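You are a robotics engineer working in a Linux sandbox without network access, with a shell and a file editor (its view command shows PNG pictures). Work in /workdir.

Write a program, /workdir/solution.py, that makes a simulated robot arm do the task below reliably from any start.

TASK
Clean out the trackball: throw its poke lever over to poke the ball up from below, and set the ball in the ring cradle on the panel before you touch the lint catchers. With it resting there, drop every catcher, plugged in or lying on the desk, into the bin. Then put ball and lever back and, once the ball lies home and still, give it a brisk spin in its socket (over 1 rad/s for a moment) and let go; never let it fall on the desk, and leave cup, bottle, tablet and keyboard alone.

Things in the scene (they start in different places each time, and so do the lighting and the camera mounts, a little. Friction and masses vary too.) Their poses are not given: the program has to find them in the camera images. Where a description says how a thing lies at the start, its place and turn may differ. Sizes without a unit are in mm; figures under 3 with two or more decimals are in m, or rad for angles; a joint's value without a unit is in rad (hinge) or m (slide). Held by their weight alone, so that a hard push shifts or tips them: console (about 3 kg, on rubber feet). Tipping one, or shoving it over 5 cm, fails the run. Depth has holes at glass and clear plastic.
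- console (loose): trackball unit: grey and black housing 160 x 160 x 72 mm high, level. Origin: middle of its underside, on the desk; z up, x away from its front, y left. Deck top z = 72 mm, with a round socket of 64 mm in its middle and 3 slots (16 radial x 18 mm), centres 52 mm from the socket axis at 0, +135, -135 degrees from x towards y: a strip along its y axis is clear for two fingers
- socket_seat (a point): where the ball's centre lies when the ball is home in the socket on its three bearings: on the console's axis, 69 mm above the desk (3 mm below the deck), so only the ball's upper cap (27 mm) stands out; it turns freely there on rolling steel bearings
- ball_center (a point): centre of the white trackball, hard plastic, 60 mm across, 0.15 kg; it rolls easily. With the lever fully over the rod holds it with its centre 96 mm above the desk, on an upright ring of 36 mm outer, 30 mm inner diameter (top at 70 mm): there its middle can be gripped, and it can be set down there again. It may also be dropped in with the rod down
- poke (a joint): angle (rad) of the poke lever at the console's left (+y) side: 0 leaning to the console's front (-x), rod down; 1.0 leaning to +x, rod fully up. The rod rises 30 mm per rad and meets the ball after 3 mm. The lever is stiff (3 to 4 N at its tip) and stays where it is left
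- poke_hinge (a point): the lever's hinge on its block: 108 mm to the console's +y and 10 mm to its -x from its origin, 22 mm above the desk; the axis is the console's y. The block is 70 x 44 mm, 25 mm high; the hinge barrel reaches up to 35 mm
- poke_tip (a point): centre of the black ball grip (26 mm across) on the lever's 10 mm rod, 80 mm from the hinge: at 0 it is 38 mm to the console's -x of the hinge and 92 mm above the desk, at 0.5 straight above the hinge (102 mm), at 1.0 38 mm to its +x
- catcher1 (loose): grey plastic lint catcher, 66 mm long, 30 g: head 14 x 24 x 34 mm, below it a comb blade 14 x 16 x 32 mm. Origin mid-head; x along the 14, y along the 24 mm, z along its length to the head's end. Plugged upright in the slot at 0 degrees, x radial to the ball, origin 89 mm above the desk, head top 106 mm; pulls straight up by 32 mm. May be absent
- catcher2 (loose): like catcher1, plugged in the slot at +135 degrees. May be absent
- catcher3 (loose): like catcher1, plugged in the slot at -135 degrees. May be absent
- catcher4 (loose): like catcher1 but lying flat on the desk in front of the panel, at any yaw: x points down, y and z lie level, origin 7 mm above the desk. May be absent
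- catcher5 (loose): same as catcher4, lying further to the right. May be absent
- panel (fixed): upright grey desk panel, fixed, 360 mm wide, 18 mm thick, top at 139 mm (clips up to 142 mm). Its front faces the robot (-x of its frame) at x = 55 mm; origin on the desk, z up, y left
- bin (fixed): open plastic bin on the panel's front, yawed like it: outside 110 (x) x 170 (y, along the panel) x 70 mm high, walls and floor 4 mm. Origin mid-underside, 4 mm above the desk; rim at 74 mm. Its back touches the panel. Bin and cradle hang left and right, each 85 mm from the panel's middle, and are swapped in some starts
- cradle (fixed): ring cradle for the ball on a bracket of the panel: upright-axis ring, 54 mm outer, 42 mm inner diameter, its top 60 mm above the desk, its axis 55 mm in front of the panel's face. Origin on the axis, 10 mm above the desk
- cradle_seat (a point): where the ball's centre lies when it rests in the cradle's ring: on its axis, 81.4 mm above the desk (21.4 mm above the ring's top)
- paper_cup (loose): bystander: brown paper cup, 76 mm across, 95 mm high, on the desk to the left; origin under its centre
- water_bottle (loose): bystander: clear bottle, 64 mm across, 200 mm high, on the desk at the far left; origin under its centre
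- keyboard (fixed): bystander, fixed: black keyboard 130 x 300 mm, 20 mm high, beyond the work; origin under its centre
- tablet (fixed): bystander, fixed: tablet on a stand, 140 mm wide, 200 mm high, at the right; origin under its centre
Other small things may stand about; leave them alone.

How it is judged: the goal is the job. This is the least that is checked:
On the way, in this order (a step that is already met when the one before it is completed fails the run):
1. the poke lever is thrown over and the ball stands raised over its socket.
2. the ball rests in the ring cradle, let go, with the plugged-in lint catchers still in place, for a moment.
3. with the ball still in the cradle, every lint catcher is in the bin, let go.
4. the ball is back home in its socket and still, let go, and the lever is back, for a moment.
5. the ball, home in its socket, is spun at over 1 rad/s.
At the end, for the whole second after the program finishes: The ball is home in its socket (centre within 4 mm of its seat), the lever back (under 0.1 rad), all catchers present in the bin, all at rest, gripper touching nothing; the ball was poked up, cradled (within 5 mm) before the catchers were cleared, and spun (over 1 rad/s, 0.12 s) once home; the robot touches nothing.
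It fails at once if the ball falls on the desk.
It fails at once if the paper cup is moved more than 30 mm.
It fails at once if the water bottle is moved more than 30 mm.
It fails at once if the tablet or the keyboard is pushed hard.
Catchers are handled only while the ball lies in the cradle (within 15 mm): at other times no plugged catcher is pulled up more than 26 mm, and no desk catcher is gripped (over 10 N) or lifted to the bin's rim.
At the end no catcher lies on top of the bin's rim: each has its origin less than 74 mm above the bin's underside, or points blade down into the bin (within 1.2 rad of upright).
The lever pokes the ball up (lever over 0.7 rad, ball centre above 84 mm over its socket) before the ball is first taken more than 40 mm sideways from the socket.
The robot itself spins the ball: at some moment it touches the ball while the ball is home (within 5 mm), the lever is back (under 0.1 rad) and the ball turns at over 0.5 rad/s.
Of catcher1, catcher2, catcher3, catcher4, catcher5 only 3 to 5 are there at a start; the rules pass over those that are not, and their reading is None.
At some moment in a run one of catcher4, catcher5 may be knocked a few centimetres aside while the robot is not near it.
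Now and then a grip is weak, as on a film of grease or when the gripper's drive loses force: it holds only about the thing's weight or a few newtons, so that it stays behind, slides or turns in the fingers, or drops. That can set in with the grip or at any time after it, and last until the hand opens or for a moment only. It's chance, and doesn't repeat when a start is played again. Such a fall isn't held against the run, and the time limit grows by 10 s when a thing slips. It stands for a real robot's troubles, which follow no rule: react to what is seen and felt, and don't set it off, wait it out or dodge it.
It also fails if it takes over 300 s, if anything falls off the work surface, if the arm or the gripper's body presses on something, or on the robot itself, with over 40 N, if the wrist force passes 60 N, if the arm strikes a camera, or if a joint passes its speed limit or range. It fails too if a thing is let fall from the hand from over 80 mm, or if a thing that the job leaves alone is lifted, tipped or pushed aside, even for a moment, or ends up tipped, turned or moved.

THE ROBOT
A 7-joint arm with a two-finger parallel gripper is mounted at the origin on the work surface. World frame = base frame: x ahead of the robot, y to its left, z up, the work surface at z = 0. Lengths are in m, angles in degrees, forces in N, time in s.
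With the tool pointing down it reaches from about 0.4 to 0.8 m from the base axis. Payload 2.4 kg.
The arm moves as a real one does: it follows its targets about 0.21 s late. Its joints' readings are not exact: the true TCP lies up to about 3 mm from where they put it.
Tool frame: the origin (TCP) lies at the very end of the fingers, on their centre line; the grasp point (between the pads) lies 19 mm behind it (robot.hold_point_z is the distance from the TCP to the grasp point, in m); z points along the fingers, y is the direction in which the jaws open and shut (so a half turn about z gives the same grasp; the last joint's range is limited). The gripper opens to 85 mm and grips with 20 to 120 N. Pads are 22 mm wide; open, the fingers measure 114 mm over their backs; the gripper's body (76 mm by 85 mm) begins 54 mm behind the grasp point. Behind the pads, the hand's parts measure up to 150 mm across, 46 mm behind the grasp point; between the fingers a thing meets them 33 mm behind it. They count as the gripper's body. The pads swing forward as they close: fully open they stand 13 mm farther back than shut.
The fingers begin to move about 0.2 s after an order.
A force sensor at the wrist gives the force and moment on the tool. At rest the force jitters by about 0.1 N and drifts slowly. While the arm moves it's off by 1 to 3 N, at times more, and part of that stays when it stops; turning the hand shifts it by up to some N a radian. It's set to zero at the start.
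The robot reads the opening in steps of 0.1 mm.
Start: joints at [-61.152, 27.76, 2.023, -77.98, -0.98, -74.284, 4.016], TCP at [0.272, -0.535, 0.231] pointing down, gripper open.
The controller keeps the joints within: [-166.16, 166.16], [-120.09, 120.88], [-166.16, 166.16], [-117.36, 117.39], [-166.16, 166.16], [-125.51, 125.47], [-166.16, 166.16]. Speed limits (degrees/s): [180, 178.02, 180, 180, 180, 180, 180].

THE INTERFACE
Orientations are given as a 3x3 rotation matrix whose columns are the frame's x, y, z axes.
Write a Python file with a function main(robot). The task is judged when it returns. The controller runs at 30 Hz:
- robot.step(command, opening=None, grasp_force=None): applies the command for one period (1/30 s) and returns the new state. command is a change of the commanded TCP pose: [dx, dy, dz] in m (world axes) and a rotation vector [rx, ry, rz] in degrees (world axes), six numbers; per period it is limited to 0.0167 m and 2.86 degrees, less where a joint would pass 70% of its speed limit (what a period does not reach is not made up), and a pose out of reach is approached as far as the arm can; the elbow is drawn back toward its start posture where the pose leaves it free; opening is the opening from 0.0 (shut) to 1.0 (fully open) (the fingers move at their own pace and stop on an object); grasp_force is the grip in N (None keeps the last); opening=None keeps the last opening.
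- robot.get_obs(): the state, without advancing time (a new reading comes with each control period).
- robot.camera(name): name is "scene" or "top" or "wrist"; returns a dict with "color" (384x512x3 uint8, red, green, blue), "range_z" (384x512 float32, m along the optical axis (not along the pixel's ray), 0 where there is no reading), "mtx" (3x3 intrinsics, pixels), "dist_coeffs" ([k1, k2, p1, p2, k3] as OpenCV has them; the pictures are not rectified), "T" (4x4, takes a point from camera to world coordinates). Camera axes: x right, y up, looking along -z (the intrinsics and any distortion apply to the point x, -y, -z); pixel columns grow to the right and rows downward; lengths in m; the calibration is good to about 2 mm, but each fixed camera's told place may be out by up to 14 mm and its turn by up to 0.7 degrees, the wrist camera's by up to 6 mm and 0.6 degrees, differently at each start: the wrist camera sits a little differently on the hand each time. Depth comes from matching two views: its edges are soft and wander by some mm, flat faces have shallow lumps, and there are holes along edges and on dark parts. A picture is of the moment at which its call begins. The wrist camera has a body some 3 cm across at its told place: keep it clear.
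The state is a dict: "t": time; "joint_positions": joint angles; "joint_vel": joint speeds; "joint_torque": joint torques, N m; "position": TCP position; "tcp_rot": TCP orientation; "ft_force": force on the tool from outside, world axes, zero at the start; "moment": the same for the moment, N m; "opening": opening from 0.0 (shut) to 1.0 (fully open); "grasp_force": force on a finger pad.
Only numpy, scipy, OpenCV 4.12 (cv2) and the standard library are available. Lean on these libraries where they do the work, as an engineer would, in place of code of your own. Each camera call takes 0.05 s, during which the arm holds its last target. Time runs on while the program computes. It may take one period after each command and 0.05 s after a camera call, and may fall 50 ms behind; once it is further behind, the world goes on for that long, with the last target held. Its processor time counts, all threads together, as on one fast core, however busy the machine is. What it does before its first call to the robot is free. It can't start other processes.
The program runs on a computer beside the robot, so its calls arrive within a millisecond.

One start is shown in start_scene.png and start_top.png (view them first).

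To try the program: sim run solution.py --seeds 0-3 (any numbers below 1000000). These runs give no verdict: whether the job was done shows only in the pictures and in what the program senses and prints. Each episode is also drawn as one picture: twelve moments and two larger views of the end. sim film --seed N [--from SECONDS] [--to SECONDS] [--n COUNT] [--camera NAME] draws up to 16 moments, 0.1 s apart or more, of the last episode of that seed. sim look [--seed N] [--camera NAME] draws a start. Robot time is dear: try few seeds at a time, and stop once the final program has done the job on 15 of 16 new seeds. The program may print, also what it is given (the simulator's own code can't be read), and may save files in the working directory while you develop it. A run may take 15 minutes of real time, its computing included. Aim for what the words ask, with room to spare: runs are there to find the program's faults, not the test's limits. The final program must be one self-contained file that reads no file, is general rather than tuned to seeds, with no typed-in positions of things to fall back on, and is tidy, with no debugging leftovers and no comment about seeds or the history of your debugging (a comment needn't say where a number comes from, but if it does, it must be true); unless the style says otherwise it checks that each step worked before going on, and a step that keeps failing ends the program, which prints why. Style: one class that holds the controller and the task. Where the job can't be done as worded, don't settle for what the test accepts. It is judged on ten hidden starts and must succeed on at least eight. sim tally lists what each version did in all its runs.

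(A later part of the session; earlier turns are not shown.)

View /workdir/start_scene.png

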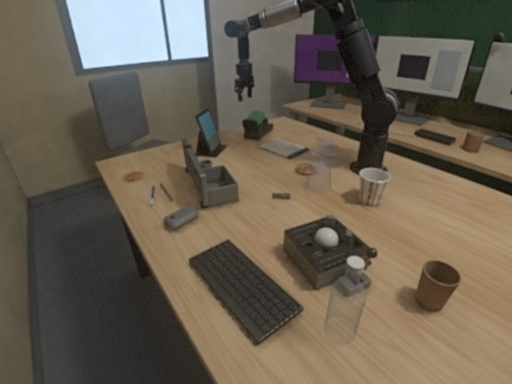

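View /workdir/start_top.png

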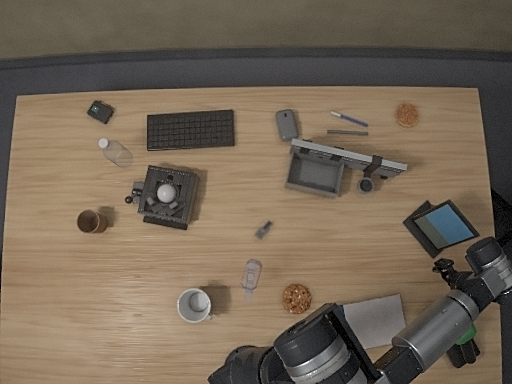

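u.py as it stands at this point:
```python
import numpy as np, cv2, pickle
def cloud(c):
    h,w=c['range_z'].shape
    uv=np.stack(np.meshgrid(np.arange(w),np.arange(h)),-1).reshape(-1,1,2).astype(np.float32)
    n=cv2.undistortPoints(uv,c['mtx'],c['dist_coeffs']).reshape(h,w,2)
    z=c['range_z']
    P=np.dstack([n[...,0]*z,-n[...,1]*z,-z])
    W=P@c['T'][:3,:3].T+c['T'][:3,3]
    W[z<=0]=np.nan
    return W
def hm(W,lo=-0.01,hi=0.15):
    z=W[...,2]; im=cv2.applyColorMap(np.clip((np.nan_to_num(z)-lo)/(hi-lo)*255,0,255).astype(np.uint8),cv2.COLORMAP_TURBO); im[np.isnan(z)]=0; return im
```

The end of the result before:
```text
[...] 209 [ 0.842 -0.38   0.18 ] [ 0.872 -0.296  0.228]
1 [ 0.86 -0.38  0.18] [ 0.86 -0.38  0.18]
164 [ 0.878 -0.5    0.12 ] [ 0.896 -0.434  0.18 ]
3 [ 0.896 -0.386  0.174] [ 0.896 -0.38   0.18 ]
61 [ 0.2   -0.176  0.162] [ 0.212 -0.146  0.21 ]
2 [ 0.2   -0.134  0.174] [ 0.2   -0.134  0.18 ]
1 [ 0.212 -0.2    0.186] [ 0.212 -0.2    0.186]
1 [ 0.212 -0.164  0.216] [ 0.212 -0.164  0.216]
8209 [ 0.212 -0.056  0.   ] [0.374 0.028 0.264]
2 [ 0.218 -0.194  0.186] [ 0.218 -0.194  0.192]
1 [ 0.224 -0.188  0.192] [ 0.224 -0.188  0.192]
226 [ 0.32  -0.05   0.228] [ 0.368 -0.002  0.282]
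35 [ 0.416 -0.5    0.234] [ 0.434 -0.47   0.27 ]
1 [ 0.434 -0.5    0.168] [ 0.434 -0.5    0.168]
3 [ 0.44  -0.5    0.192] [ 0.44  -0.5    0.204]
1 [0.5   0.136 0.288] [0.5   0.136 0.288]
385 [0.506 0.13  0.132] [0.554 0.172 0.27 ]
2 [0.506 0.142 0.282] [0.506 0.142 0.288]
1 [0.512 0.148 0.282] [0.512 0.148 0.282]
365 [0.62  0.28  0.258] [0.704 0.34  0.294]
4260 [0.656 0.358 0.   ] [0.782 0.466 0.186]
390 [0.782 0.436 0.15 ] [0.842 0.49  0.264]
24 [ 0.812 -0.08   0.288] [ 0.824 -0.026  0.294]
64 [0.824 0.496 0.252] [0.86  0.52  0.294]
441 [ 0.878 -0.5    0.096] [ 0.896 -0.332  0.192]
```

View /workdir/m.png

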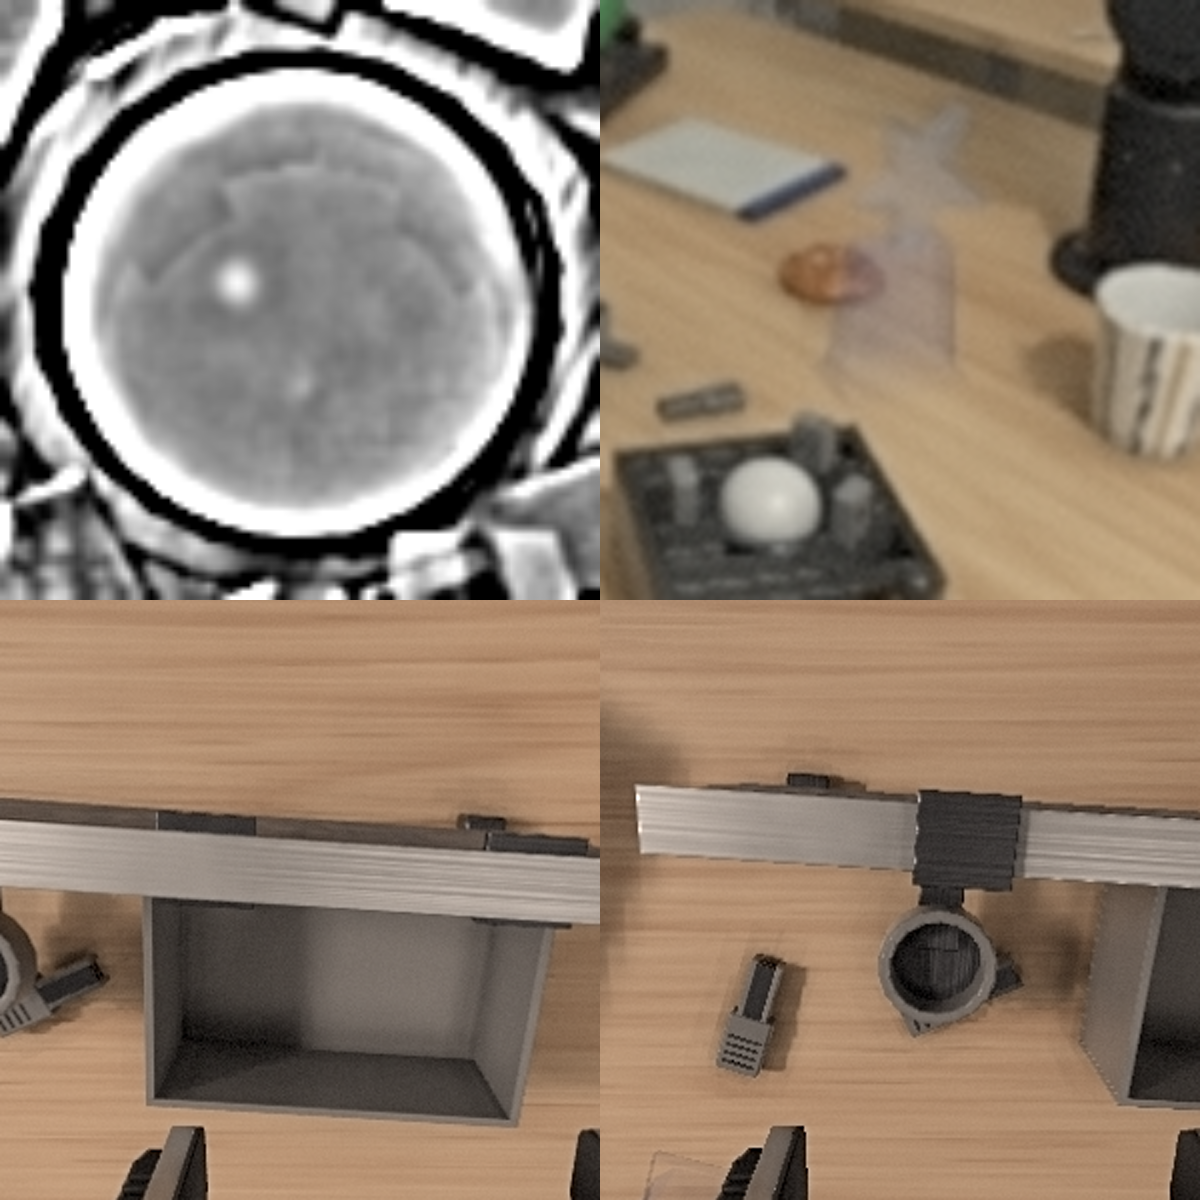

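```bash
cd /workdir; cat > solution.py <<'E'
"""Clean out the trackball: poke the ball up, cradle it, bin the lint catchers, put it all back, spin it.

Lengths are in m and angles in rad, and heights count from the desk.
A pose is [x, y, z, yaw, lean_x, lean_y]: the TCP, the heading of the tool's x axis (the camera's
side) and a level rotation vector that leans the tool away from straight down.
A frame is [x, y, yaw] on the desk.
"""
import itertools

import cv2
import numpy as np
from scipy import ndimage
from scipy.optimize import least_squares
from scipy.spatial.transform import Rotation

# Robot
PERIOD = 1 / 30
FULL_OPENING = 0.085
WRIST_RANGE = np.radians(150)        # usable yaw to either side of the arm's own heading
TURN_SPEED = np.radians(72)
FAST, CARRY, SLOW, CREEP = 0.25, 0.15, 0.04, 0.008
CRASH_FORCE = 18.0
GRIP_FORCE = 40.0
TRAVEL_FLOOR = 0.14                  # the TCP crosses the desk no lower than this
TRIES = 4

# Console
BALL_RADIUS = 0.030
BALL_HOME_Z, BALL_RAISED_Z, BALL_CRADLED_Z = 0.069, 0.096, 0.0814
BALL_DEPTH = 0.018                   # a held ball's centre lies this far behind the TCP
DECK_HALF, DECK_Z = 0.080, 0.072
SLOT_RADIUS, SLOT_ANGLES = 0.052, np.radians([0, -135, 135])
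PLUG_TOP_Z, PLUG_BOTTOM_Z = 0.106, 0.040
HINGE = np.array([-0.010, 0.108, 0.022])
LEVER_LENGTH, KNOB_RADIUS = 0.080, 0.013

# Panel; its frame's y axis runs through the middles of bin and cradle
PANEL_FACE, PANEL_THICKNESS, PANEL_HALF, PANEL_Z = 0.055, 0.018, 0.180, 0.142
HANG_Y = 0.085
BIN_HALF, BIN_WALL, BIN_FLOOR_Z, BIN_RIM_Z = np.array([0.055, 0.085]), 0.004, 0.008, 0.074
RING_INNER, RING_OUTER, RING_Z = 0.021, 0.027, 0.060

# Height map
CELL = 0.003
MAP_CORNER, MAP_SHAPE = np.array([0.12, -0.75]), (300, 500)


class TrackballCleaner:
    """The arm's controller, its perception, and the steps of the job."""

    def __init__(self, robot):
        cv2.setNumThreads(1)
        self.robot = robot
        self.state = robot.get_obs()
        self.height_error = 0.0              # TCP height as read, less the true one
        self.mount_error = np.zeros(2)       # the wrist camera's true place, less the told one
        heading = self.state["tcp_rot"][:, 0]
        self.pose = self.make_pose(self.state["position"], np.arctan2(heading[1], heading[0]))
        self.gap = FULL_OPENING
        self.rays = {}
        self.cells = MAP_CORNER + CELL * np.moveaxis(np.indices(MAP_SHAPE), 0, -1)
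        self.scenery = np.zeros(MAP_SHAPE)   # heights of the things that are left alone
        self.top_error = np.zeros(2)         # shift that brings the top camera onto the wrist camera
        self.console = self.panel = None
        self.bin_side = 1
        self.ball = None                     # its centre; None while it is in the hand or lost
        self.lever = 0.0
        self.plugs = []                      # frames of the catchers that are still plugged in
        self.bin_content = None              # heights above the bin's floor, in the bin's frame

    # ------------------------------------------------------------------ geometry

    @staticmethod
    def turn(angle):
        return np.array([[np.cos(angle), -np.sin(angle)], [np.sin(angle), np.cos(angle)]])

    def to_world(self, frame, xy):
        return np.asarray(xy)[..., :2] @ self.turn(frame[2]).T + frame[:2]

    def to_local(self, frame, xy):
        return (np.asarray(xy)[..., :2] - frame[:2]) @ self.turn(frame[2])

    @staticmethod
    def wrap(angle, period=2 * np.pi):
        return (angle + period / 2) % period - period / 2

    @staticmethod
    def distance(points, xy):
        """Level distance."""
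        return np.linalg.norm(np.asarray(points)[..., :2] - np.asarray(xy)[:2], axis=-1)

    def make_pose(self, position, yaw, lean=(0.0, 0.0)):
        """A pose with its yaw brought within half a turn of the arm's heading."""
        heading = np.arctan2(position[1], position[0])
        return np.array([*position, heading + self.wrap(yaw - heading), *lean])

    @staticmethod
    def orientation(pose):
        return Rotation.from_rotvec([pose[4], pose[5], 0]) * Rotation.from_euler("xz", [np.pi, pose[3]])

    @staticmethod
    def at_height(pose, z):
        return np.array([pose[0], pose[1], z, *pose[3:]])

    def knob_centre(self, angle):
        local = HINGE + LEVER_LENGTH * np.array([np.sin(angle - 0.5), 0, np.cos(angle - 0.5)])
        return np.array([*self.to_world(self.console, local), local[2]])

    @property
    def bin_frame(self):
        return np.array([*self.to_world(self.panel, [0, self.bin_side * HANG_Y]), self.panel[2]])

    @property
    def cradle_seat(self):
        return np.array([*self.to_world(self.panel, [0, -self.bin_side * HANG_Y]), BALL_CRADLED_Z])

    def socket_point(self, z):
        return np.array([*self.console[:2], z])

    def ball_is_at(self, place, tolerance=0.004):
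        return self.ball is not None and np.linalg.norm(self.ball - place) < tolerance

    # ------------------------------------------------------------------ controller

    @property
    def tcp(self):
        return self.state["position"] - [0, 0, self.height_error]

    @property
    def width(self):
        return self.state["opening"] * FULL_OPENING

    def report(self, text):
        print(f"[{self.state['t']:6.1f} s] {text}")

    def step(self, pose):
        spin = (self.orientation(pose) * self.orientation(self.pose).inv()).as_rotvec(degrees=True)
        self.state = self.robot.step([*(pose[:3] - self.pose[:3]), *spin],
                                     opening=self.gap / FULL_OPENING, grasp_force=GRIP_FORCE)
        self.pose = np.array(pose)

    def wait(self, seconds):
        """Hold the target; returns the mean wrist force over that time."""
        forces = []
        for _ in range(max(1, round(seconds / PERIOD))):
            self.step(self.pose)
            forces.append(self.state["ft_force"])
        return np.mean(forces, axis=0)

    def settle(self):
        """Hold until the arm has caught up with its target."""
        self.wait(0.35)
        for _ in range(30):
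            before = self.tcp
            self.step(self.pose)
            if np.linalg.norm(self.tcp - before) < 0.003 * PERIOD:
                break

    def halt(self):
        """Take back the part of the target that the arm has not reached yet."""
        goal = np.array([*self.tcp, *self.pose[3:]])
        for pose in np.linspace(self.pose, goal, 2 + int(np.linalg.norm(goal - self.pose) / 0.012))[1:]:
            self.step(pose)

    def move(self, goal, speed=FAST, touch=None, stop=None):
        """Move in a straight line; returns whether the goal was reached.

        The move ends early when the wrist force changes by `touch` or when `stop()` is true.
        """
        start, force = self.pose, self.state["ft_force"]
        cruise = max(np.linalg.norm(goal[:3] - start[:3]) / speed,
                     np.linalg.norm(goal[3:] - start[3:]) / TURN_SPEED)
        if cruise < 1e-3:
            return True
        ramp = np.hanning(14 if speed > SLOW else 6)
        shares = np.cumsum(np.convolve(np.ones(int(np.ceil(cruise / PERIOD))), ramp[1:-1]))
        shares = np.r_[shares / shares[-1], np.ones(7 if touch else 0)]
        for share in shares:
            self.step(start + share * (goal - start))
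            push = np.linalg.norm(self.state["ft_force"] - force)
            if (touch and push > touch) or (stop and stop()):
                self.halt()
                return False
            if push > CRASH_FORCE:
                self.halt()
                raise RuntimeError(f"the hand ran into something at {self.tcp.round(3)}")
        return True

    def move_z(self, z, speed=FAST, touch=None, stop=None):
        return self.move(self.at_height(self.pose, z), speed, touch, stop)

    def lower(self, z, near=0.02, touch=6.0):
        """Go straight down to z, feeling for a touch over the last `near`; False on a touch."""
        if self.pose[2] > z + near:
            self.move_z(z + near, CARRY)
            self.settle()
        return self.move_z(z, SLOW / 2, touch)

    def travel(self, goal, load=None, speed=FAST, stop=None):
        """Rise, then cross over everything on the way to a point at or above the goal."""
        z = self.safe_height(goal, load)
        if self.pose[2] < z and not self.move_z(z, speed, stop=stop):
            return False
        if not self.move(self.at_height(goal, max(z, goal[2])), speed, stop=stop):
            return False
        self.settle()
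        return True

    def set_gap(self, gap):
        """Drive the fingers and wait until they stand still."""
        self.gap = min(gap, FULL_OPENING)
        self.wait(0.3)
        for _ in range(20):
            before = self.width
            self.wait(0.1)
            if abs(self.width - before) < 0.0003:
                break

    def grip(self, least, most):
        """Shut the fingers; returns whether they hold something of the expected width firmly."""
        self.set_gap(0.0)
        self.wait(0.2)
        held = least < self.width < most and self.state["grasp_force"] > GRIP_FORCE / 3
        if not held:
            self.report(f"poor grip: {self.width * 1000:.0f} mm, {self.state['grasp_force']:.0f} N")
        return held

    # ------------------------------------------------------------------ keeping clear

    @staticmethod
    def hand_points(gap, spacing, load=None):
        """Points on boxes that enclose hand, camera and load (half width, hang), in the tool frame."""
        half = gap / 2
        tip = -0.013 * (gap / FULL_OPENING) ** 2.5
        boxes = [(-0.011, 0.011, half, half + 0.014, tip - 0.038, tip),
                 (-0.011, 0.011, -half - 0.014, -half, tip - 0.038, tip),
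                 (-0.015, 0.015, -half - 0.024, half + 0.024, tip - 0.050, tip - 0.038),
                 (-0.020, 0.020, -half - 0.033, half + 0.033, -0.075, tip - 0.050),
                 (-0.020, 0.020, -max(half + 0.033, 0.064), max(half + 0.033, 0.064), -0.115, -0.072),
                 (-0.038, 0.038, -0.043, 0.043, -0.160, -0.073),
                 (-0.048, 0.048, -0.048, 0.048, -0.250, -0.160),
                 (0.038, 0.102, -0.040, 0.030, -0.160, -0.122)]
        if load:
            boxes.append((-load[0], load[0], -load[0], load[0], 0.0, load[1]))
        points = []
        for box in boxes:
            axes = [np.linspace(a, b, 2 + int((b - a) / spacing)) for a, b in zip(box[::2], box[1::2])]
            grid = np.stack(np.meshgrid(*axes, indexing="ij"), axis=-1)
            shell = np.ones(grid.shape[:3], bool)
            shell[1:-1, 1:-1, :-1] = False
            points.append(grid[shell])
        return np.vstack(points)

    @staticmethod
    def cell_of(points):
        index = np.rint((np.nan_to_num(points[..., :2]) - MAP_CORNER) / CELL).astype(int)
        return tuple(np.clip(index[..., axis], 0, MAP_SHAPE[axis] - 1) for axis in (0, 1))

    def rasterize(self, points):
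        heights = np.zeros(MAP_SHAPE)
        np.maximum.at(heights, self.cell_of(points), points[:, 2])
        return heights

    @staticmethod
    def widen(heights, margin):
        size = 2 * round(margin / CELL) + 1
        return cv2.dilate(heights, cv2.getStructuringElement(cv2.MORPH_ELLIPSE, (size, size)))

    def work_heights(self):
        """Height map of console, lever, ball, plugged catchers, panel, bin and cradle."""
        heights = np.zeros(MAP_SHAPE)

        def box(frame, centre, half, z):
            inside = (np.abs(self.to_local(frame, self.cells) - centre) <= np.add(half, CELL / 2)).all(-1)
            heights[inside] = np.maximum(heights[inside], z)

        def disc(centre, radius, z):
            inside = self.distance(self.cells, centre) <= radius + CELL / 2
            heights[inside] = np.maximum(heights[inside], z)

        box(self.bin_frame, (0, 0), BIN_HALF, BIN_RIM_Z)
        heights[(np.abs(self.to_local(self.bin_frame, self.cells))
                 < BIN_HALF - BIN_WALL - CELL / 2).all(-1)] = BIN_FLOOR_Z
        box(self.panel, (PANEL_FACE + PANEL_THICKNESS / 2, 0), (PANEL_THICKNESS / 2 + 0.003, PANEL_HALF), PANEL_Z)
        box(self.panel, (0.040, -self.bin_side * HANG_Y), (0.020, 0.015), RING_Z)
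        disc(self.cradle_seat, RING_OUTER, RING_Z)
        box(self.console, (0, 0), (DECK_HALF, DECK_HALF), DECK_Z)
        box(self.console, HINGE[:2], (0.035, 0.028), 0.035)
        knob = self.knob_centre(self.lever)
        disc(knob, KNOB_RADIUS, knob[2] + KNOB_RADIUS)
        box(self.console, (self.to_local(self.console, knob) + HINGE[:2]) / 2, (0.020, 0.006), knob[2] - 0.010)
        for plug in self.plugs:
            box(plug, (0, 0), (0.007, 0.012), PLUG_TOP_Z)
        if self.ball is not None:
            disc(self.ball, BALL_RADIUS, self.ball[2] + BALL_RADIUS)
        return heights

    def obstacles(self):
        return np.maximum(self.work_heights(), self.scenery)

    def safe_height(self, goal, load):
        """The lowest TCP height at which hand and load pass over everything on the way."""
        heights = self.widen(self.obstacles(), 0.012)
        hand = self.hand_points(max(self.gap, self.width), 0.015, load)
        steps = 2 + int(self.distance(goal, self.pose) / 0.012 + abs(goal[3] - self.pose[3]) / 0.1)
        needed = TRAVEL_FLOOR
        for pose in np.linspace(self.pose, goal, steps):
            offsets = self.orientation(pose).apply(hand)
            needed = max(needed, np.max(heights[self.cell_of(offsets + pose[:3])] - offsets[:, 2]) + 0.015)
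        return needed

    def choose(self, options, heights):
        """The best of the options (poses, gap, cost): roomy first, then cheap. None if none fits."""
        options = [option for option in options if all(
            abs(pose[3] - np.arctan2(pose[1], pose[0])) < WRIST_RANGE for pose in option[0])]
        if not options:
            return None
        centre, reach = self.cell_of(np.mean([option[0][0] for option in options], axis=0)), 70
        first = [max(index - reach, 0) for index in centre]
        window = heights[first[0]:centre[0] + reach, first[1]:centre[1] + reach]
        free = window[..., None] < CELL * np.arange(1, 90)
        room = ndimage.distance_transform_edt(free, sampling=CELL)
        corner = np.array([*(MAP_CORNER + CELL * np.array(first)), CELL])
        hands = {gap: self.hand_points(gap, 0.005) for gap in {option[1] for option in options}}
        enough, best, best_score = 0.010, None, -np.inf
        for poses, gap, cost in sorted(options, key=lambda option: option[2]):
            if enough - cost <= best_score:
                break
            points = np.vstack([self.orientation(pose).apply(hands[gap]) + pose[:3] for pose in poses])
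            clearance = ndimage.map_coordinates(room, ((points - corner) / CELL).T, order=1, mode="nearest").min()
            if clearance > 0.0025 and min(clearance, enough) - cost > best_score:
                best, best_score = (poses, gap), min(clearance, enough) - cost
        return best

    # ------------------------------------------------------------------ pictures

    def unproject(self, name, picture):
        """Returns the picture's points and its camera's pose, both levelled on the desk."""
        depth = picture["range_z"]
        if name not in self.rays:
            pixels = np.moveaxis(np.indices(depth.shape)[::-1], 0, -1).astype(np.float32)
            flat = cv2.undistortPoints(pixels.reshape(-1, 1, 2), picture["mtx"], picture["dist_coeffs"])
            self.rays[name] = np.dstack([flat.reshape(*depth.shape, 2), np.ones(depth.shape)]) * [1, -1, -1]
        local = self.rays[name] * np.where(depth > 0, depth, np.nan)[..., None]
        rotation, origin = picture["T"][:3, :3], picture["T"][:3, 3]
        sample = local[::5, ::5].reshape(-1, 3) @ rotation.T
        sample = sample[np.abs(sample[:, 2] + origin[2]) < 0.035]
        if len(sample) < 200:
            raise RuntimeError(f"the {name} camera does not see the desk")
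        design = np.c_[sample[:, :2], np.ones(len(sample))]
        plane = least_squares(lambda k: design @ k - sample[:, 2], [0, 0, np.median(sample[:, 2])],
                              jac=lambda k: design, loss="cauchy", f_scale=0.003 * origin[2]).x
        rotation = Rotation.from_rotvec([-plane[1], plane[0], 0]).as_matrix() @ rotation
        origin = np.array([origin[0], origin[1], -plane[2]])
        return local @ rotation.T + origin, rotation, origin

    def snap(self):
        """A wrist picture: its colours, and the points of the faces that look upward (else NaN)."""
        picture = self.robot.camera("wrist")
        points = self.unproject("wrist", picture)[0]
        points[..., :2] += self.turn(self.pose[3]) @ self.mount_error
        hand = ndimage.binary_dilation(points[..., 2] > self.tcp[2] - 0.003, iterations=6)
        known = np.isfinite(points[..., 2])
        weight = cv2.blur(known.astype(float), (5, 5))
        smooth = cv2.blur(np.nan_to_num(points), (5, 5)) / np.maximum(weight, 1e-6)[..., None]
        normals = np.cross(*np.gradient(smooth, axis=(0, 1)))
        steep = np.abs(normals[..., 2]) < 0.55 * np.linalg.norm(normals, axis=-1)
        points[hand | steep] = np.nan
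        return picture["color"], points

    def look(self, xy, yaw, z, back=0.02):
        """Picture the place xy from a TCP that stands `back` before it."""
        self.gap = FULL_OPENING
        goal = self.make_pose([*self.to_world([*xy[:2], yaw], [-back, 0]), z], yaw)
        self.travel(goal)
        if self.pose[2] > z + 0.01:
            self.move_z(max(z, self.safe_height(self.pose, None)))
            self.settle()
        return self.snap()

    @staticmethod
    def blobs(mask, least):
        """Masks of the connected regions with at least `least` pixels, the largest first."""
        count, labels, stats, _ = cv2.connectedComponentsWithStats(mask.astype(np.uint8))
        areas = stats[:, cv2.CC_STAT_AREA]
        return [labels == i for i in sorted(range(1, count), key=lambda i: -areas[i]) if areas[i] >= least]

    @staticmethod
    def rectangle(points):
        """Frame, length and width of the smallest rectangle around points; x runs along its length."""
        centre, size, degrees = cv2.minAreaRect(points[:, :2].astype(np.float32))
        return np.array([*centre, np.radians(degrees + 90 * (size[1] > size[0]))]), max(size), min(size)

    @staticmethod
    def greyness(colour):
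        """0 for a neutral grey, about 1 for the desk's wood."""
        colour = cv2.blur(colour, (3, 3)).astype(float)
        chroma = np.ptp(colour, axis=-1) / (colour.max(axis=-1) + 10)
        return chroma / np.percentile(chroma[::4, ::4], 75)

    # ------------------------------------------------------------------ finding things

    def fit_sphere(self, points, guess, radius, reach):
        """The centre of a sphere whose top is seen within `reach` of the guess, or None."""
        points = points.reshape(-1, 3)
        points = points[np.linalg.norm(points - guess, axis=1) < radius + reach]
        if len(points) < 40:
            return None
        points = points[::1 + len(points) // 1200]
        seeds = points[::1 + len(points) // 250] - [0, 0, radius]
        offsets = points - seeds[:, None]
        votes = ((np.abs(np.linalg.norm(offsets, axis=-1) - radius) < 0.002) & (offsets[..., 2] > 0)).sum(axis=1)
        centre = seeds[votes.argmax()]
        for _ in range(2):
            cap = points[(self.distance(points, centre) < 0.8 * radius) & (points[:, 2] > centre[2])]
            if len(cap) < 25:
                return None
            fit = least_squares(lambda c: np.linalg.norm(cap - c, axis=1) - radius, centre,
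                                loss="cauchy", f_scale=0.001)
            centre = fit.x
        round_enough = np.percentile(np.abs(fit.fun), 75) < 0.0014 and cap[:, :2].std(axis=0).min() > 0.15 * radius
        return centre if round_enough and np.linalg.norm(centre - guess) < reach else None

    def see_ball(self, view, guess, reach=0.04):
        colour, points = view
        white = (self.greyness(colour) < 0.7) & (colour.min(axis=-1) > 90)
        return self.fit_sphere(points[white], guess, BALL_RADIUS, reach)

    def see_console(self, points):
        """Refine the console's frame from the outline of its deck."""
        near = (np.abs(self.to_local(self.console, points)) < DECK_HALF + 0.03).all(axis=-1)
        deck = near & (np.abs(points[..., 2] - DECK_Z) < 0.004)
        for blob in self.blobs(deck, 2000)[:1]:
            frame, length, width = self.rectangle(points[blob])
            if abs(length - 2 * DECK_HALF) < 0.008 and abs(width - 2 * DECK_HALF) < 0.008:
                frame[2] = self.console[2] + self.wrap(frame[2] - self.console[2], np.pi / 2)
                return frame
        return None

    def see_lever(self, points):
        guess = self.knob_centre(0.5)
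        beside = np.abs(self.to_local(self.console, points)[..., 1] - HINGE[1]) < 0.020
        knob = self.fit_sphere(points[beside & (points[..., 2] > 0.085)], guess, KNOB_RADIUS, 0.05)
        if knob is None:
            return None
        return 0.5 + np.arcsin(np.clip((self.to_local(self.console, knob)[0] - HINGE[0]) / LEVER_LENGTH, -1, 1))

    def see_plugs(self, points):
        """Frames of the catchers that stand in their slots, x pointing away from the socket."""
        plugs = []
        for angle in SLOT_ANGLES:
            slot = np.array([*self.to_world(self.console, self.turn(angle) @ [SLOT_RADIUS, 0]),
                             self.console[2] + angle])
            over = (np.abs(self.to_local(slot, points)) < [0.012, 0.017]).all(axis=-1)
            if np.count_nonzero(over & (points[..., 2] > PLUG_TOP_Z - 0.008)) > 40:
                plugs.append(slot)
        return plugs

    def see_catchers(self, view):
        """The loose catchers outside the bin: (frame with x towards the head, points) for each."""
        colour, points = view
        ground = self.widen(self.obstacles(), 0.006)
        ground[(np.abs(self.to_local(self.bin_frame, self.cells)) < BIN_HALF - 2 * BIN_WALL).all(-1)] = 0.10
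        rise = points[..., 2] - ground[self.cell_of(points)]
        before_panel = self.to_local(self.panel, points)[..., 0] < PANEL_FACE
        in_area = before_panel | (self.distance(points, self.console) < 0.14)
        mask = (rise > 0.008) & (points[..., 2] < 0.145) & in_area & (self.greyness(colour) < 0.65)
        mask = ndimage.binary_opening(ndimage.binary_closing(mask, iterations=2), iterations=2)
        catchers = []
        for blob in self.blobs(mask, 60):
            found = points[blob & (rise > 0.008)]
            if len(found) < 50 or self.rectangle(found)[1] > 0.14:
                continue
            area = len(np.unique(np.floor(found[:, :2] / 0.002), axis=0)) * 0.002 ** 2
            upright = np.median(rise[blob & (rise > 0.008)]) > 0.04
            if not (0.00015 if upright else 0.0005) < area < 0.0034:
                continue
            while len(found) >= 50:
                frame = self.fit_catcher(found)
                own = (np.abs(self.to_local(frame, found)) < [0.037, 0.015]).all(axis=1)
                catchers.append((frame, found[own]))
                if area < 0.0019 or np.count_nonzero(~own) < np.count_nonzero(own) / 2:
                    break
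                found = found[~own]
        return catchers

    def fit_catcher(self, points):
        """Match a lying catcher's outline to points; returns its frame, centred along its length."""
        pitch, middle = 0.002, points[:, :2].mean(axis=0)
        image = np.zeros((121, 121), np.float32)
        image[tuple(np.clip(np.rint((points[:, :2] - middle) / pitch).astype(int) + 60, 0, 120).T)] = 1
        grid = pitch * (np.moveaxis(np.indices((43, 43)), 0, -1) - 21)
        best, frame = -np.inf, None
        for yaw in np.radians(np.arange(0, 360, 6)):
            along, across = np.moveaxis(grid @ self.turn(yaw), -1, 0)
            outside = np.maximum(np.abs(along) - 0.033, np.abs(across) - np.where(along > -0.001, 0.012, 0.008))
            kernel = np.where(outside < 0, 1.0, -0.5 * (outside < 0.005)).astype(np.float32)
            score = cv2.filter2D(image, -1, kernel)
            if score.max() > best:
                peak = np.array(np.unravel_index(score.argmax(), score.shape))
                best, frame = score.max(), np.array([*(middle + pitch * (peak - 60)), yaw])
        local = self.to_local(frame, points)
        local = local[(np.abs(local) < [0.037, 0.015]).all(axis=1)]
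        if np.ptp(local[:, 0]) < 0.045:
            small, _, _ = self.rectangle(self.to_world(frame, local))
            return small
        slope, offset = np.polyfit(local[:, 0], local[:, 1], 1)
        along = np.percentile(local[:, 0], [1, 99]).mean()
        return np.array([*self.to_world(frame, [along, offset + slope * along]), frame[2] + np.arctan(slope)])

    # ------------------------------------------------------------------ survey

    def rough_console(self, points):
        """The console's frame from the top camera: the widest plateau at deck height, then its lever."""
        level = ndimage.binary_closing((points[..., 2] > 0.055) & (points[..., 2] < 0.115), iterations=2)
        inward = ndimage.distance_transform_edt(level)
        centre = np.nanmean(points[inward > 0.8 * inward.max()], axis=0)[:2]
        near = points[self.distance(points, centre) < 0.15]

        def misfit(yaw):
            local = self.to_local([*centre, yaw], near)
            model = np.where((np.abs(local) < DECK_HALF).all(axis=1), DECK_Z, 0.0)
            model[(np.abs(local - HINGE[:2]) < [0.035, 0.022]).all(axis=1)] = 0.025
            model[self.distance(local, HINGE[:2] - [0.038, 0]) < KNOB_RADIUS] = 0.100
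            return np.minimum(np.abs(near[:, 2] - model), 0.05).sum()

        return np.array([*centre, min(np.radians(np.arange(-180, 180, 2)), key=misfit)])

    def rough_panel(self, points):
        """The panel's frame and the bin's side from the top camera."""
        edge = ndimage.binary_closing(np.abs(points[..., 2] - PANEL_Z) < 0.018, iterations=2)
        tops = [points[blob & (np.abs(points[..., 2] - PANEL_Z) < 0.018)] for blob in self.blobs(edge, 150)]
        fits = [self.rectangle(top) for top in tops]
        fits = [fit for fit in fits if abs(fit[1] - 2 * PANEL_HALF) < 0.04 and fit[2] < 0.06]
        if not fits:
            raise RuntimeError("the panel is not in the top picture")
        frame = min(fits, key=lambda fit: fit[2])[0]
        frame[2] = self.wrap(frame[2] + np.pi / 2, np.pi)
        frame[:2] = self.to_world(frame, [-PANEL_FACE - PANEL_THICKNESS / 2, 0])
        local = self.to_local(frame, points[np.abs(points[..., 2] - 0.055) < 0.03])
        front = local[(np.abs(local[:, 0] + BIN_HALF[0]) < 0.018) & (np.abs(local[:, 1]) < 0.15), 1]
        return frame, 1 if np.count_nonzero(front > 0) > np.count_nonzero(front < 0) else -1

    def glass_points(self, top, scene):
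        """Points that may be glass: in a depth hole of the top view, and not seen through from the side."""
        def holes(picture, grow):
            return ndimage.binary_dilation(ndimage.binary_opening(picture["range_z"] == 0, np.ones((5, 5))),
                                           iterations=grow)

        _, rotation, origin = self.unproject("top", top)
        rays = self.rays["top"][holes(top, 1)] @ rotation.T
        levels = np.arange(0.0, 0.24, 0.005)
        points = origin + rays[:, None] * ((levels - origin[2]) / rays[:, 2:])[..., None]
        _, rotation, origin = self.unproject("scene", scene)
        local = (points.reshape(-1, 3) - origin) @ rotation * [1, -1, -1]
        pixels = cv2.projectPoints(local, np.zeros(3), np.zeros(3), scene["mtx"], scene["dist_coeffs"])[0]
        columns, rows = np.rint(np.clip(pixels[:, 0], 0, np.array(scene["range_z"].shape[::-1]) - 1)).astype(int).T
        unseen = holes(scene, 4)[rows, columns] | (scene["range_z"][rows, columns] < local[:, 2] - 0.05)
        return points.reshape(-1, 3)[unseen]

    def map_scenery(self, points, glass):
        """Map what is to be left alone, from the top camera's points and those that may be glass."""
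        arm = ndimage.binary_dilation(points[..., 2] > 0.225, iterations=5)
        shift = np.array([*self.top_error, 0])
        solid = self.rasterize(points[~arm & (points[..., 2] > 0.03)] + shift)
        solid[self.widen(self.work_heights(), 0.024) > 0] = 0
        self.scenery = self.widen(np.maximum(solid, self.rasterize(glass + shift)), 0.006)

    def calibrate_camera(self):
        """Find the wrist camera's place on the hand: the ball must look the same from three sides."""
        heading = np.arctan2(self.console[1], self.console[0])
        rows, seen = [], []
        for yaw in heading + np.radians([-75, 75, 0]):
            view = self.look(self.console, yaw, 0.19, back=0.0)
            ball = self.see_ball(view, self.socket_point(BALL_HOME_Z))
            if ball is None:
                raise RuntimeError("the ball is not in its socket")
            rows.append(np.hstack([np.eye(2), -self.turn(yaw)]))
            seen.append(ball[:2])
        solution = np.linalg.lstsq(np.vstack(rows), np.hstack(seen), rcond=None)[0]
        self.console[:2], self.mount_error = solution[:2], solution[2:]

    def calibrate_height(self):
        """Find the error of the TCP's height by touching the deck beside the ball."""
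        self.gap = 0.0
        self.travel(self.make_pose([*self.to_world(self.console, [0, -0.060]), 0], self.console[2]))
        self.set_gap(0.0)
        self.height_error += self.feel_down(DECK_Z) - DECK_Z
        self.pose[2] -= self.height_error

    def feel_down(self, z):
        """Touch a surface expected at height z; returns the TCP's height at the touch."""
        self.move_z(z + 0.008, CARRY)
        self.settle()
        if self.move_z(z - 0.006, CREEP, touch=1.5):
            raise RuntimeError(f"nothing to touch at {self.tcp.round(3)}")
        return self.pose[2]

    def inspect_console(self, z=0.18):
        """Look at the console and update its frame, the lever's angle and the plugged catchers."""
        for rise in (0.0, 0.03, 0.06):
            view = self.look(self.to_world(self.console, [0, 0.03]), self.console[2], z + rise, back=0.035)
            frame = self.see_console(view[1])
            if frame is None:
                continue
            self.console = frame
            lever = self.see_lever(view[1])
            if lever is not None:
                self.lever, self.plugs = lever, self.see_plugs(view[1])
                return view
        raise RuntimeError("the console and its lever can't be made out")

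    def inspect_panel(self):
        """Refine the panel's frame from its top edge and the cradle's ring."""
        points = self.look(self.cradle_seat, self.panel[2], 0.19, back=0.04)[1]
        local = self.to_local(self.panel, points)
        top = local[(np.abs(local[..., 0] - PANEL_FACE - PANEL_THICKNESS / 2) < 0.035)
                    & (np.abs(local[..., 1]) < PANEL_HALF) & (np.abs(points[..., 2] - PANEL_Z + 0.003) < 0.003)]
        ring = points[(self.distance(points, self.cradle_seat) < 0.05) & (np.abs(points[..., 2] - RING_Z) < 0.004)]
        if len(top) < 500 or len(ring) < 100:
            raise RuntimeError("the cradle can't be made out")
        self.panel[2] -= np.arctan(np.polyfit(top[:, 1], top[:, 0], 1)[0])
        centre = least_squares(lambda c: self.distance(ring, c) - (RING_INNER + RING_OUTER) / 2,
                               np.median(ring[:, :2], axis=0), loss="cauchy", f_scale=0.003).x
        self.panel[:2] += centre - self.cradle_seat[:2]

    def survey(self):
        top, scene = self.robot.camera("top"), self.robot.camera("scene")
        points, glass = self.unproject("top", top)[0], self.glass_points(top, scene)
        self.console = self.rough_console(points)
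        self.panel, self.bin_side = self.rough_panel(points)
        self.ball = self.socket_point(BALL_HOME_Z)
        self.map_scenery(points, glass)
        self.move_z(self.pose[2] + 0.03)
        rough = self.console[:2].copy()
        self.calibrate_camera()
        self.top_error = self.console[:2] - rough
        self.panel[:2] += self.top_error
        self.ball = self.socket_point(BALL_HOME_Z)
        self.map_scenery(points, glass)
        self.inspect_console()
        self.calibrate_height()
        self.inspect_panel()
        self.report(f"console {self.console.round(3)}, panel {self.panel.round(3)}, {len(self.plugs)} plugged in")

    # ------------------------------------------------------------------ lever

    def push_lever(self, target):
        """Straddle the knob with the fingers and push it along its arc."""
        gap, sense = 2 * KNOB_RADIUS + 0.010, np.sign(target - self.lever)
        forward = np.array([np.cos(self.console[2]), np.sin(self.console[2]), 0])
        angles = np.linspace(self.lever, target, 5)
        options = []
        for side, lean in itertools.product((-1, 1), np.radians([0, 12, 24])):
            shape = self.make_pose([*self.console[:2], 0], self.console[2] + side * np.pi / 2, lean * forward[:2])
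            reach = self.orientation(shape).apply([0, 0, 0.011])
            poses = [self.make_pose(self.knob_centre(angle) + reach, shape[3], shape[4:]) for angle in angles]
            options.append((poses, gap, 0.005 * lean + 0.0005 * (side > 0)))
        plan = self.choose(options, self.scenery)
        if plan is None:
            raise RuntimeError("there is no room for the hand at the lever")
        poses = plan[0]
        self.gap = gap
        self.travel(poses[0])
        if self.lower(poses[0][2], near=0.03):
            slack = np.r_[sense * (self.width / 2 - KNOB_RADIUS) * forward, 0, 0, 0]
            rest = self.wait(0.2)

            def blocked():
                return np.linalg.norm(self.state["ft_force"] - rest) > 10.0

            for pose in poses[1:]:
                if not self.move(pose + slack, SLOW if pose is not poses[-1] else SLOW / 2, stop=blocked):
                    break
            self.settle()
            self.move(self.pose - slack, SLOW)
            self.settle()
        self.lever = target
        self.move_z(TRAVEL_FLOOR, CARRY)

    def set_lever(self, target, ball_z):
        """Bring the lever to its stop and check that the ball follows."""
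        for _ in range(TRIES):
            self.push_lever(target)
            view = self.inspect_console()
            self.ball = self.see_ball(view, self.socket_point(ball_z))
            if abs(self.lever - target) < 0.06:
                if not self.ball_is_at(self.socket_point(ball_z)):
                    raise RuntimeError(f"the lever stands at {self.lever:.2f} but the ball is at {self.ball}")
                self.report(f"lever at {self.lever:.2f}, ball at {self.ball[2] * 1000:.0f} mm")
                return
        raise RuntimeError(f"the lever stays at {self.lever:.2f}")

    # ------------------------------------------------------------------ ball

    def ball_sightings(self):
        """Places where the top camera shows something white, round and of the ball's height."""
        picture = self.robot.camera("top")
        points = self.unproject("top", picture)[0] + [*self.top_error, 0]
        colour = picture["color"]
        white = (self.greyness(colour) < 0.7) & (colour.min(axis=-1) > 110)
        white &= (points[..., 2] > 0.03) & (points[..., 2] < 0.14) & (self.scenery[self.cell_of(points)] < 0.08)
        sightings = []
        for blob in self.blobs(ndimage.binary_opening(ndimage.binary_closing(white), np.ones((5, 5))), 50):
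            cap = points[blob & white]
            frame, length, width = self.rectangle(cap)
            if width > 0.025 and length < 0.075:
                sightings.append(np.array([*frame[:2], np.percentile(cap[:, 2], 85) - BALL_RADIUS]))
        return sightings

    def watch_ball(self, guess, yaw):
        """Look for the ball near the guess and follow it until it lies still; None if it is not there."""
        ball = self.see_ball(self.look(guess, yaw, guess[2] + 0.11), guess, 0.08)
        for _ in range(30):
            if ball is None:
                break
            if self.distance(ball, self.tcp) > 0.05:
                view = self.look(ball, yaw, ball[2] + 0.11)
            else:
                self.wait(0.25)
                view = self.snap()
            before, ball = ball, self.see_ball(view, ball, 0.08)
            if ball is not None and np.linalg.norm(ball - before) < 0.0007:
                return ball
        return None

    def find_ball(self, guess, yaw):
        """Find the ball at rest: near the guess, or else wherever the top camera shows it."""
        self.ball = self.watch_ball(guess, yaw)
        for side in (-1, 1, -1):
            if self.ball is not None:
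                return
            self.report("the ball is lost: searching")
            aside = self.turn(side * np.radians(55)) @ [0.48, 0]
            self.travel(self.make_pose([*aside, 0.26], side * np.radians(55)))
            for sighting in self.ball_sightings():
                if self.ball is None and 0.28 < np.hypot(*sighting[:2]) < 0.85:
                    self.ball = self.watch_ball(sighting, np.arctan2(sighting[1], sighting[0]))
        if self.ball is None:
            raise RuntimeError("the ball is lost or out of reach")

    def pick_ball(self, yaw):
        """Grip the ball, from about the given yaw if there is room, and check that it comes along."""
        ball, self.ball = self.ball, None
        options = []
        leans = [(0.0, 0.0)] + [self.turn(way) @ [lean, 0] for lean in (0.25, 0.5) for way in np.arange(8) * np.pi / 4]
        for twist, lean, gap in itertools.product(np.radians(np.arange(-180, 180, 15)), leans, (0.078, 0.068)):
            pose = self.make_pose(ball, yaw + twist, lean)
            pose[:3] += self.orientation(pose).apply([0, 0, BALL_DEPTH])
            options.append(([pose], gap, 0.002 * abs(twist) + 0.008 * np.hypot(*lean) + 0.3 * (0.078 - gap)))
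        plan = self.choose(options, self.obstacles())
        self.ball = ball
        if plan is None:
            raise RuntimeError(f"there is no room to grip the ball at {ball.round(3)}")
        (pose,), gap = plan
        self.gap = gap
        self.travel(pose)
        self.ball = None
        if self.lower(pose[2], near=0.025) and self.grip(0.055, 0.065):
            self.move_z(pose[2] + 0.012, SLOW)
            self.settle()
            if self.ball_sag() < 0.004:
                return True
            self.report("the ball slips: setting it down again")
            if self.width > 0.055:
                self.move_z(pose[2], SLOW / 2, touch=2.5)
        self.set_gap(gap)
        return False

    def ball_sag(self):
        """How far the held ball lies from where it was gripped; infinite if it is not in the hand."""
        picture = self.robot.camera("wrist")
        points = self.unproject("wrist", picture)[0]
        points[..., :2] += self.turn(self.pose[3]) @ self.mount_error
        held = self.tcp - self.orientation(self.pose).apply([0, 0, BALL_DEPTH])
        ball = self.see_ball((picture["color"], points), held, 0.03)
        return np.inf if ball is None or self.width < 0.055 else np.linalg.norm(ball - held)

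    def carry_ball(self, seat, yaw):
        """Set the held ball down on its seat; returns whether it stayed in the hand that far."""
        def lost():
            return self.width < 0.050

        goal = self.make_pose(seat - [0, 0, BALL_DEPTH], yaw)
        kept = self.travel(goal, load=(BALL_RADIUS, 0.018), speed=CARRY, stop=lost)
        if kept:
            kept = self.move_z(goal[2] + 0.018, CARRY / 2, stop=lost)
        if kept:
            self.settle()
            self.move_z(goal[2] - 0.002, CREEP * 1.5, touch=1.5, stop=lost)
            self.settle()
        else:
            self.report("the ball slipped out of the hand")
        self.set_gap(0.078)
        return kept

    def shift_ball(self, from_yaw, seat, yaw, name):
        """Bring the ball to a seat, and check that it lies there on its own."""
        for _ in range(TRIES + 1):
            guess, look_yaw = self.ball, from_yaw
            if self.pick_ball(from_yaw):
                kept = self.carry_ball(seat, yaw)
                guess, look_yaw = (seat, yaw) if kept else (np.array([*self.tcp[:2], 0.06]), self.pose[3])
            self.move_z(max(TRAVEL_FLOOR, self.pose[2]), CARRY)
            self.find_ball(guess, look_yaw)
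            if self.ball_is_at(seat):
                self.report(f"the ball rests {name}")
                return
        raise RuntimeError(f"the ball does not come to rest {name}")

    def spin_ball(self):
        """Flick the ball's top with the shut fingers, so that it rolls under their ends."""
        forward = np.array([np.cos(self.console[2]), np.sin(self.console[2]), 0, 0, 0, 0])
        start = self.make_pose(self.ball + [0, 0, BALL_RADIUS], self.console[2]) - 0.008 * forward
        for attempt in range(TRIES):
            self.gap = 0.0
            self.travel(start)
            self.set_gap(0.0)
            rest = self.wait(0.3)
            self.move_z(self.feel_down(start[2]) - 0.0007 * (attempt + 1), CREEP)
            self.settle()
            track = []

            def record():
                track.append([*self.tcp, *(self.state["ft_force"] - rest)])

            self.move(self.pose + 0.035 * forward, 0.09, stop=record)
            self.move(self.at_height(self.pose, TRAVEL_FLOOR), CARRY, stop=record)
            track = np.array(track)
            rates = np.linalg.norm(np.diff(track[:, :2], axis=0), axis=1) / PERIOD / BALL_RADIUS
            rolling = (track[1:, 5] > 1.0) & (np.abs(track[1:, 3:5] @ forward[:2]) < 0.5 * track[1:, 5])
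            brisk = np.count_nonzero(rolling & (rates > 1.3)) * PERIOD
            if brisk > 0.15:
                self.report(f"ball spun: {brisk:.2f} s over 1.3 rad/s, at most {rates[rolling].max():.1f} rad/s")
                return
            self.report("the fingers did not roll the ball briskly")
        raise RuntimeError("the ball does not spin")

    # ------------------------------------------------------------------ catchers

    def inspect_bin(self):
        """Map what lies in the bin, and check on the ball; returns the content's volume."""
        frame = self.bin_frame
        view = self.look(self.to_world(frame, [0, -self.bin_side * 0.025]), frame[2], 0.21, back=0.07)
        points = view[1]
        inside = points[(np.abs(self.to_local(frame, points)) < BIN_HALF - 0.009).all(axis=-1)]
        self.bin_content = self.rasterize(inside[inside[:, 2] > BIN_FLOOR_Z + 0.006])
        self.ball = self.see_ball(view, self.cradle_seat)
        if not self.ball_is_at(self.cradle_seat, 0.006):
            self.find_ball(self.cradle_seat, frame[2])
        if not self.ball_is_at(self.cradle_seat, 0.006):
            self.shift_ball(frame[2], self.cradle_seat, frame[2], "in the cradle")
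        return np.clip(self.bin_content - BIN_FLOOR_Z, 0, None).sum() * CELL ** 2

    def deliver(self, hang, centre):
        """Lower the held catcher into the emptiest part of the bin and let go; False if it is lost before.

        It reaches `hang` below the TCP, and its middle lies at `centre` along the tool's x.
        """
        def lost():
            return self.width < 0.006

        frame, gap = self.bin_frame, self.width + 0.012
        local = self.to_local(frame, self.cells)
        span = max(BIN_HALF[1] - BIN_WALL - gap / 2 - 0.028, 0)
        half = [0.015 if hang > 0.03 else 0.040, gap / 2 + 0.016]
        spots = []
        for y in np.linspace(-span, span, 7):
            for x in ((-0.022, 0.003) if hang > 0.03 else (np.clip(-centre - 0.003, -0.014, 0.003),)):
                under = self.bin_content[(np.abs(local - [x, y]) < half).all(axis=-1)]
                spots.append((max(under.max(), BIN_FLOOR_Z) + under.mean() - 0.05 * abs(y), under.max(), x, y))
        _, pile, x, y = min(spots)
        z = max(max(pile, BIN_FLOOR_Z) + hang + 0.008, 0.042)
        goal = self.make_pose([*self.to_world(frame, [x, y]), z], frame[2])
        if not self.travel(goal, load=(0.045, 0.055), speed=CARRY, stop=lost):
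            return False
        self.move_z(BIN_RIM_Z + 0.055, CARRY)
        self.settle()
        self.move_z(z, SLOW, touch=5.0)
        self.settle()
        self.set_gap(gap)
        self.move_z(TRAVEL_FLOOR + 0.02, CARRY)
        return True

    def pick_plug(self, plug):
        """Pull a catcher out of its slot; returns how it hangs in the hand, or None."""
        self.plugs = [other for other in self.plugs if other is not plug]
        z = PLUG_TOP_Z - 0.024
        options = [([self.make_pose([*plug[:2], z], plug[2] + quarter * np.pi / 2)],
                    0.030 if quarter % 2 else 0.040,
                    0.003 * (1 - quarter % 2) + 0.0003 * abs(self.wrap(plug[2] + quarter * np.pi / 2 - self.panel[2])))
                   for quarter in range(4)]
        plan = self.choose(options, self.obstacles())
        if plan is None:
            raise RuntimeError("there is no room to grip a plugged catcher")
        (pose,), gap = plan
        self.gap = gap
        self.travel(pose)
        if self.lower(z, near=0.03) and self.grip(0.010, 0.028):
            free = self.move_z(z + 0.040, SLOW, touch=12.0)
            if free and self.width > 0.010:
                return z - PLUG_BOTTOM_Z, 0.0
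            self.report("the catcher stayed behind")
        self.set_gap(gap)
        return None

    def pick_loose(self, guess):
        """Pick up the catcher that lies near the guess; returns how it hangs in the hand, or None."""
        view = self.look(guess, self.panel[2], TRAVEL_FLOOR + 0.02, back=0.085)
        near = [catcher for catcher in self.see_catchers(view) if self.distance(catcher[0], guess) < 0.08]
        if not near:
            return None
        frame, own = min(near, key=lambda catcher: self.distance(catcher[0], guess))
        heights, points = self.obstacles(), view[1]
        others = ((points[..., 2] > self.widen(heights, 0.009)[self.cell_of(points)] + 0.007)
                  & (np.abs(self.to_local(frame, points)) > [0.039, 0.017]).any(axis=-1))
        heights = np.maximum(heights, self.rasterize(points[ndimage.binary_opening(others)]))
        top = np.percentile(own[:, 2], 70)
        floor = np.median(heights[self.cell_of(own)])
        z = max(floor + 0.004, top - 0.022)
        lying = np.ptp(self.to_local(frame, own)[:, 0]) > 0.045
        holds = [(0, 0.0, 0.042, 0.0), (0, 0.0, 0.033, 0.002)]
        if lying:
            holds = [(0, along, gap, cost + extra) for _, _, gap, cost in holds
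                     for along, extra in ((0.007, 0.0), (0.015, 0.001), (-0.015, 0.002))]
            holds.append((np.pi / 2, 0.0, 0.080, 0.004))
        options = []
        for (twist, along, gap, cost), flip, nod, roll, skew in itertools.product(
                holds, (0, np.pi), (0, -0.25, 0.25, -0.5, 0.5), (0, -0.18, 0.18), (0, -0.25, 0.25)):
            yaw = frame[2] + twist + flip + skew
            pose = self.make_pose([*self.to_world(frame, [along, 0]), z], yaw, self.turn(yaw) @ [roll, nod])
            pose[:2] += self.orientation(pose).apply([0, 0, 0.004])[:2]
            pose[2] += max(0.0, 0.011 * abs(nod) + (gap / 2 + 0.010) * abs(roll) - 0.002)
            if pose[2] < top - 0.005 and not (skew and (twist or gap < 0.04)):
                options.append(([pose], gap, cost + 0.006 * abs(nod) + 0.02 * abs(roll) + 0.012 * abs(skew)
                                + 0.0003 * abs(pose[3] - self.panel[2])))
        plan = self.choose(options, heights)
        if plan is None:
            self.report(f"no room to grip the catcher at {frame[:2].round(3)}")
            return None
        (pose,), gap = plan
        self.gap = gap
        self.travel(pose)
        if not self.lower(pose[2], near=top - pose[2] + 0.010, touch=4.0):
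            self.move_z(self.pose[2] + 0.002, SLOW)
        if self.pose[2] < top - 0.003 and self.grip(0.010, 0.072):
            self.move_z(pose[2] + 0.02, SLOW)
            centre = self.to_local(pose[[0, 1, 3]], frame)[0]
            return (0.004 + 0.045 * np.hypot(*pose[4:]) if lying else 0.045), centre
        self.set_gap(gap)
        return None

    def search_desk(self, places):
        """The frames of the loose catchers that are seen around the given places."""
        found = []
        for place in places:
            for frame, _ in self.see_catchers(self.look(place, self.panel[2], 0.27, back=0.03)):
                if all(self.distance(frame, other) > 0.02 for other in found):
                    found.append(frame)
        return found

    def clear_catchers(self):
        """Bin catchers until a fresh search of the console and the desk finds none."""
        places = [self.to_world(self.panel, [-0.12, y]) for y in (-0.08, 0.12)]
        volume, binned, failures = self.inspect_bin(), 0, 0
        while True:
            loose = self.search_desk(places)
            loose += [frame for frame, _ in self.see_catchers(self.inspect_console())
                      if all(self.distance(frame, other) > 0.02 for other in loose)]
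            if not loose and not self.plugs:
                break
            for _ in range(len(loose) + len(self.plugs)):
                hold = self.pick_loose(loose.pop()) if loose else self.pick_plug(self.plugs[0])
                if hold is not None and not self.deliver(*hold):
                    self.report("the catcher slipped out of the hand")
                    places.append(self.tcp[:2])
                    hold = None
                if hold is None:
                    failures += 1
                    if failures > TRIES + 1:
                        raise RuntimeError("a catcher can't be brought into the bin")
                    self.move_z(max(TRAVEL_FLOOR, self.pose[2]), CARRY)
                    break
                before, volume = volume, self.inspect_bin()
                binned += 1
                self.report(f"catcher {binned} let go in the bin, {(volume - before) * 1e6:.0f} ml more in it")

    # ------------------------------------------------------------------ the job

    def run(self):
        self.survey()
        self.set_lever(1.0, BALL_RAISED_Z)
        self.shift_ball(self.console[2], self.cradle_seat, self.panel[2], "in the cradle")
        self.clear_catchers()
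        self.find_ball(self.cradle_seat, self.panel[2])
        self.shift_ball(self.panel[2], self.socket_point(BALL_RAISED_Z), self.console[2], "on the rod")
        self.set_lever(0.0, BALL_HOME_Z)
        self.wait(1.0)
        self.spin_ball()
        self.ball = self.see_ball(self.inspect_console(), self.socket_point(BALL_HOME_Z))
        if not self.ball_is_at(self.socket_point(BALL_HOME_Z)):
            raise RuntimeError("the spin has unseated the ball")
        self.report("done")


def main(robot):
    cleaner = TrackballCleaner(robot)
    try:
        cleaner.run()
    except RuntimeError as error:
        cleaner.report(f"stopped: {error}")
E
cat > off.py <<'E'
from solution import *
import pickle,time
np.set_printoptions(precision=4,suppress=True,linewidth=150)
from u import hm
class Fake:
    def __init__(s,o): s.o=o
    def get_obs(s): return s.o
    def camera(s,n): return s.c
def use(t,o,c):
    t.state=o; t.robot.c=c; h=o['tcp_rot'][:,0]; t.pose=t.make_pose(o['position'],np.arctan2(h[1],h[0])); return t.snap()
if __name__=='__main__':
  ims=[]
  for f in ('w0','w1'):
    d=pickle.load(open(f'd/{f}.pkl','rb')); V=d['views']
    t=TrackballCleaner(Fake(V[0][0])); t0=time.process_time()
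    P=t.unproject('top',d['top'])[0]; g=t.glass_points(d['top'],d['scene'])
    t.console=t.rough_console(P); t.panel,t.bin_side=t.rough_panel(P); t.ball=t.socket_point(.069); t.map_scenery(P,g)
    print(t.console,t.panel,t.bin_side,time.process_time()-t0)
    rows=[];seen=[]
    for i in (5,6,7):
        t0=time.process_time();v=use(t,*V[i]); t1=time.process_time(); b=t.see_ball(v,t.socket_point(.069)); print(b,t1-t0,time.process_time()-t1)
        rows.append(np.hstack([np.eye(2), -t.turn(t.pose[3])])); seen.append(b[:2])
    s=np.linalg.lstsq(np.vstack(rows), np.hstack(seen), rcond=None); print(s[0],np.sqrt(s[1]))
    t.top_error=s[0][:2]-t.console[:2]; t.panel[:2]+=t.top_error; t.console[:2]=s[0][:2]; t.mount_error=s[0][2:]; t.ball=t.socket_point(.069);t.map_scenery(P,g)
    for i in (5,6,7,8):
        v=use(t,*V[i]); fr=t.see_console(v[1]); 
        if fr is not None: t.console=fr
        print(fr,t.see_ball(v,t.socket_point(.069)),t.see_lever(v[1]),len(t.see_plugs(v[1])))
    t.plugs=t.see_plugs(v[1])
    for i in (2,3):
        t.look=lambda *a,**k: use(t,*V[i])
        try: t.inspect_panel(); print('panel',t.panel,t.cradle_seat)
        except Exception as e: print(e)
    for i in range(1,9):
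        v=use(t,*V[i]); t0=time.process_time(); print(i,[(c[0],len(c[1])) for c in t.see_catchers(v)],round(time.process_time()-t0,2))
    t.robot.c=d['top']; print(t.ball_sightings())
    t0=time.process_time(); H=t.obstacles(); print(time.process_time()-t0)
    ims.append(np.hstack([cv2.resize(hm(H[::-1,::-1,None].repeat(3,2),0,.25),(1000,600)),cv2.resize(hm(use(t,*V[6])[1]),(800,600))]))
  cv2.imwrite('m.png',np.vstack(ims))
E
OMP_NUM_THREADS=1 python3 off.py
```

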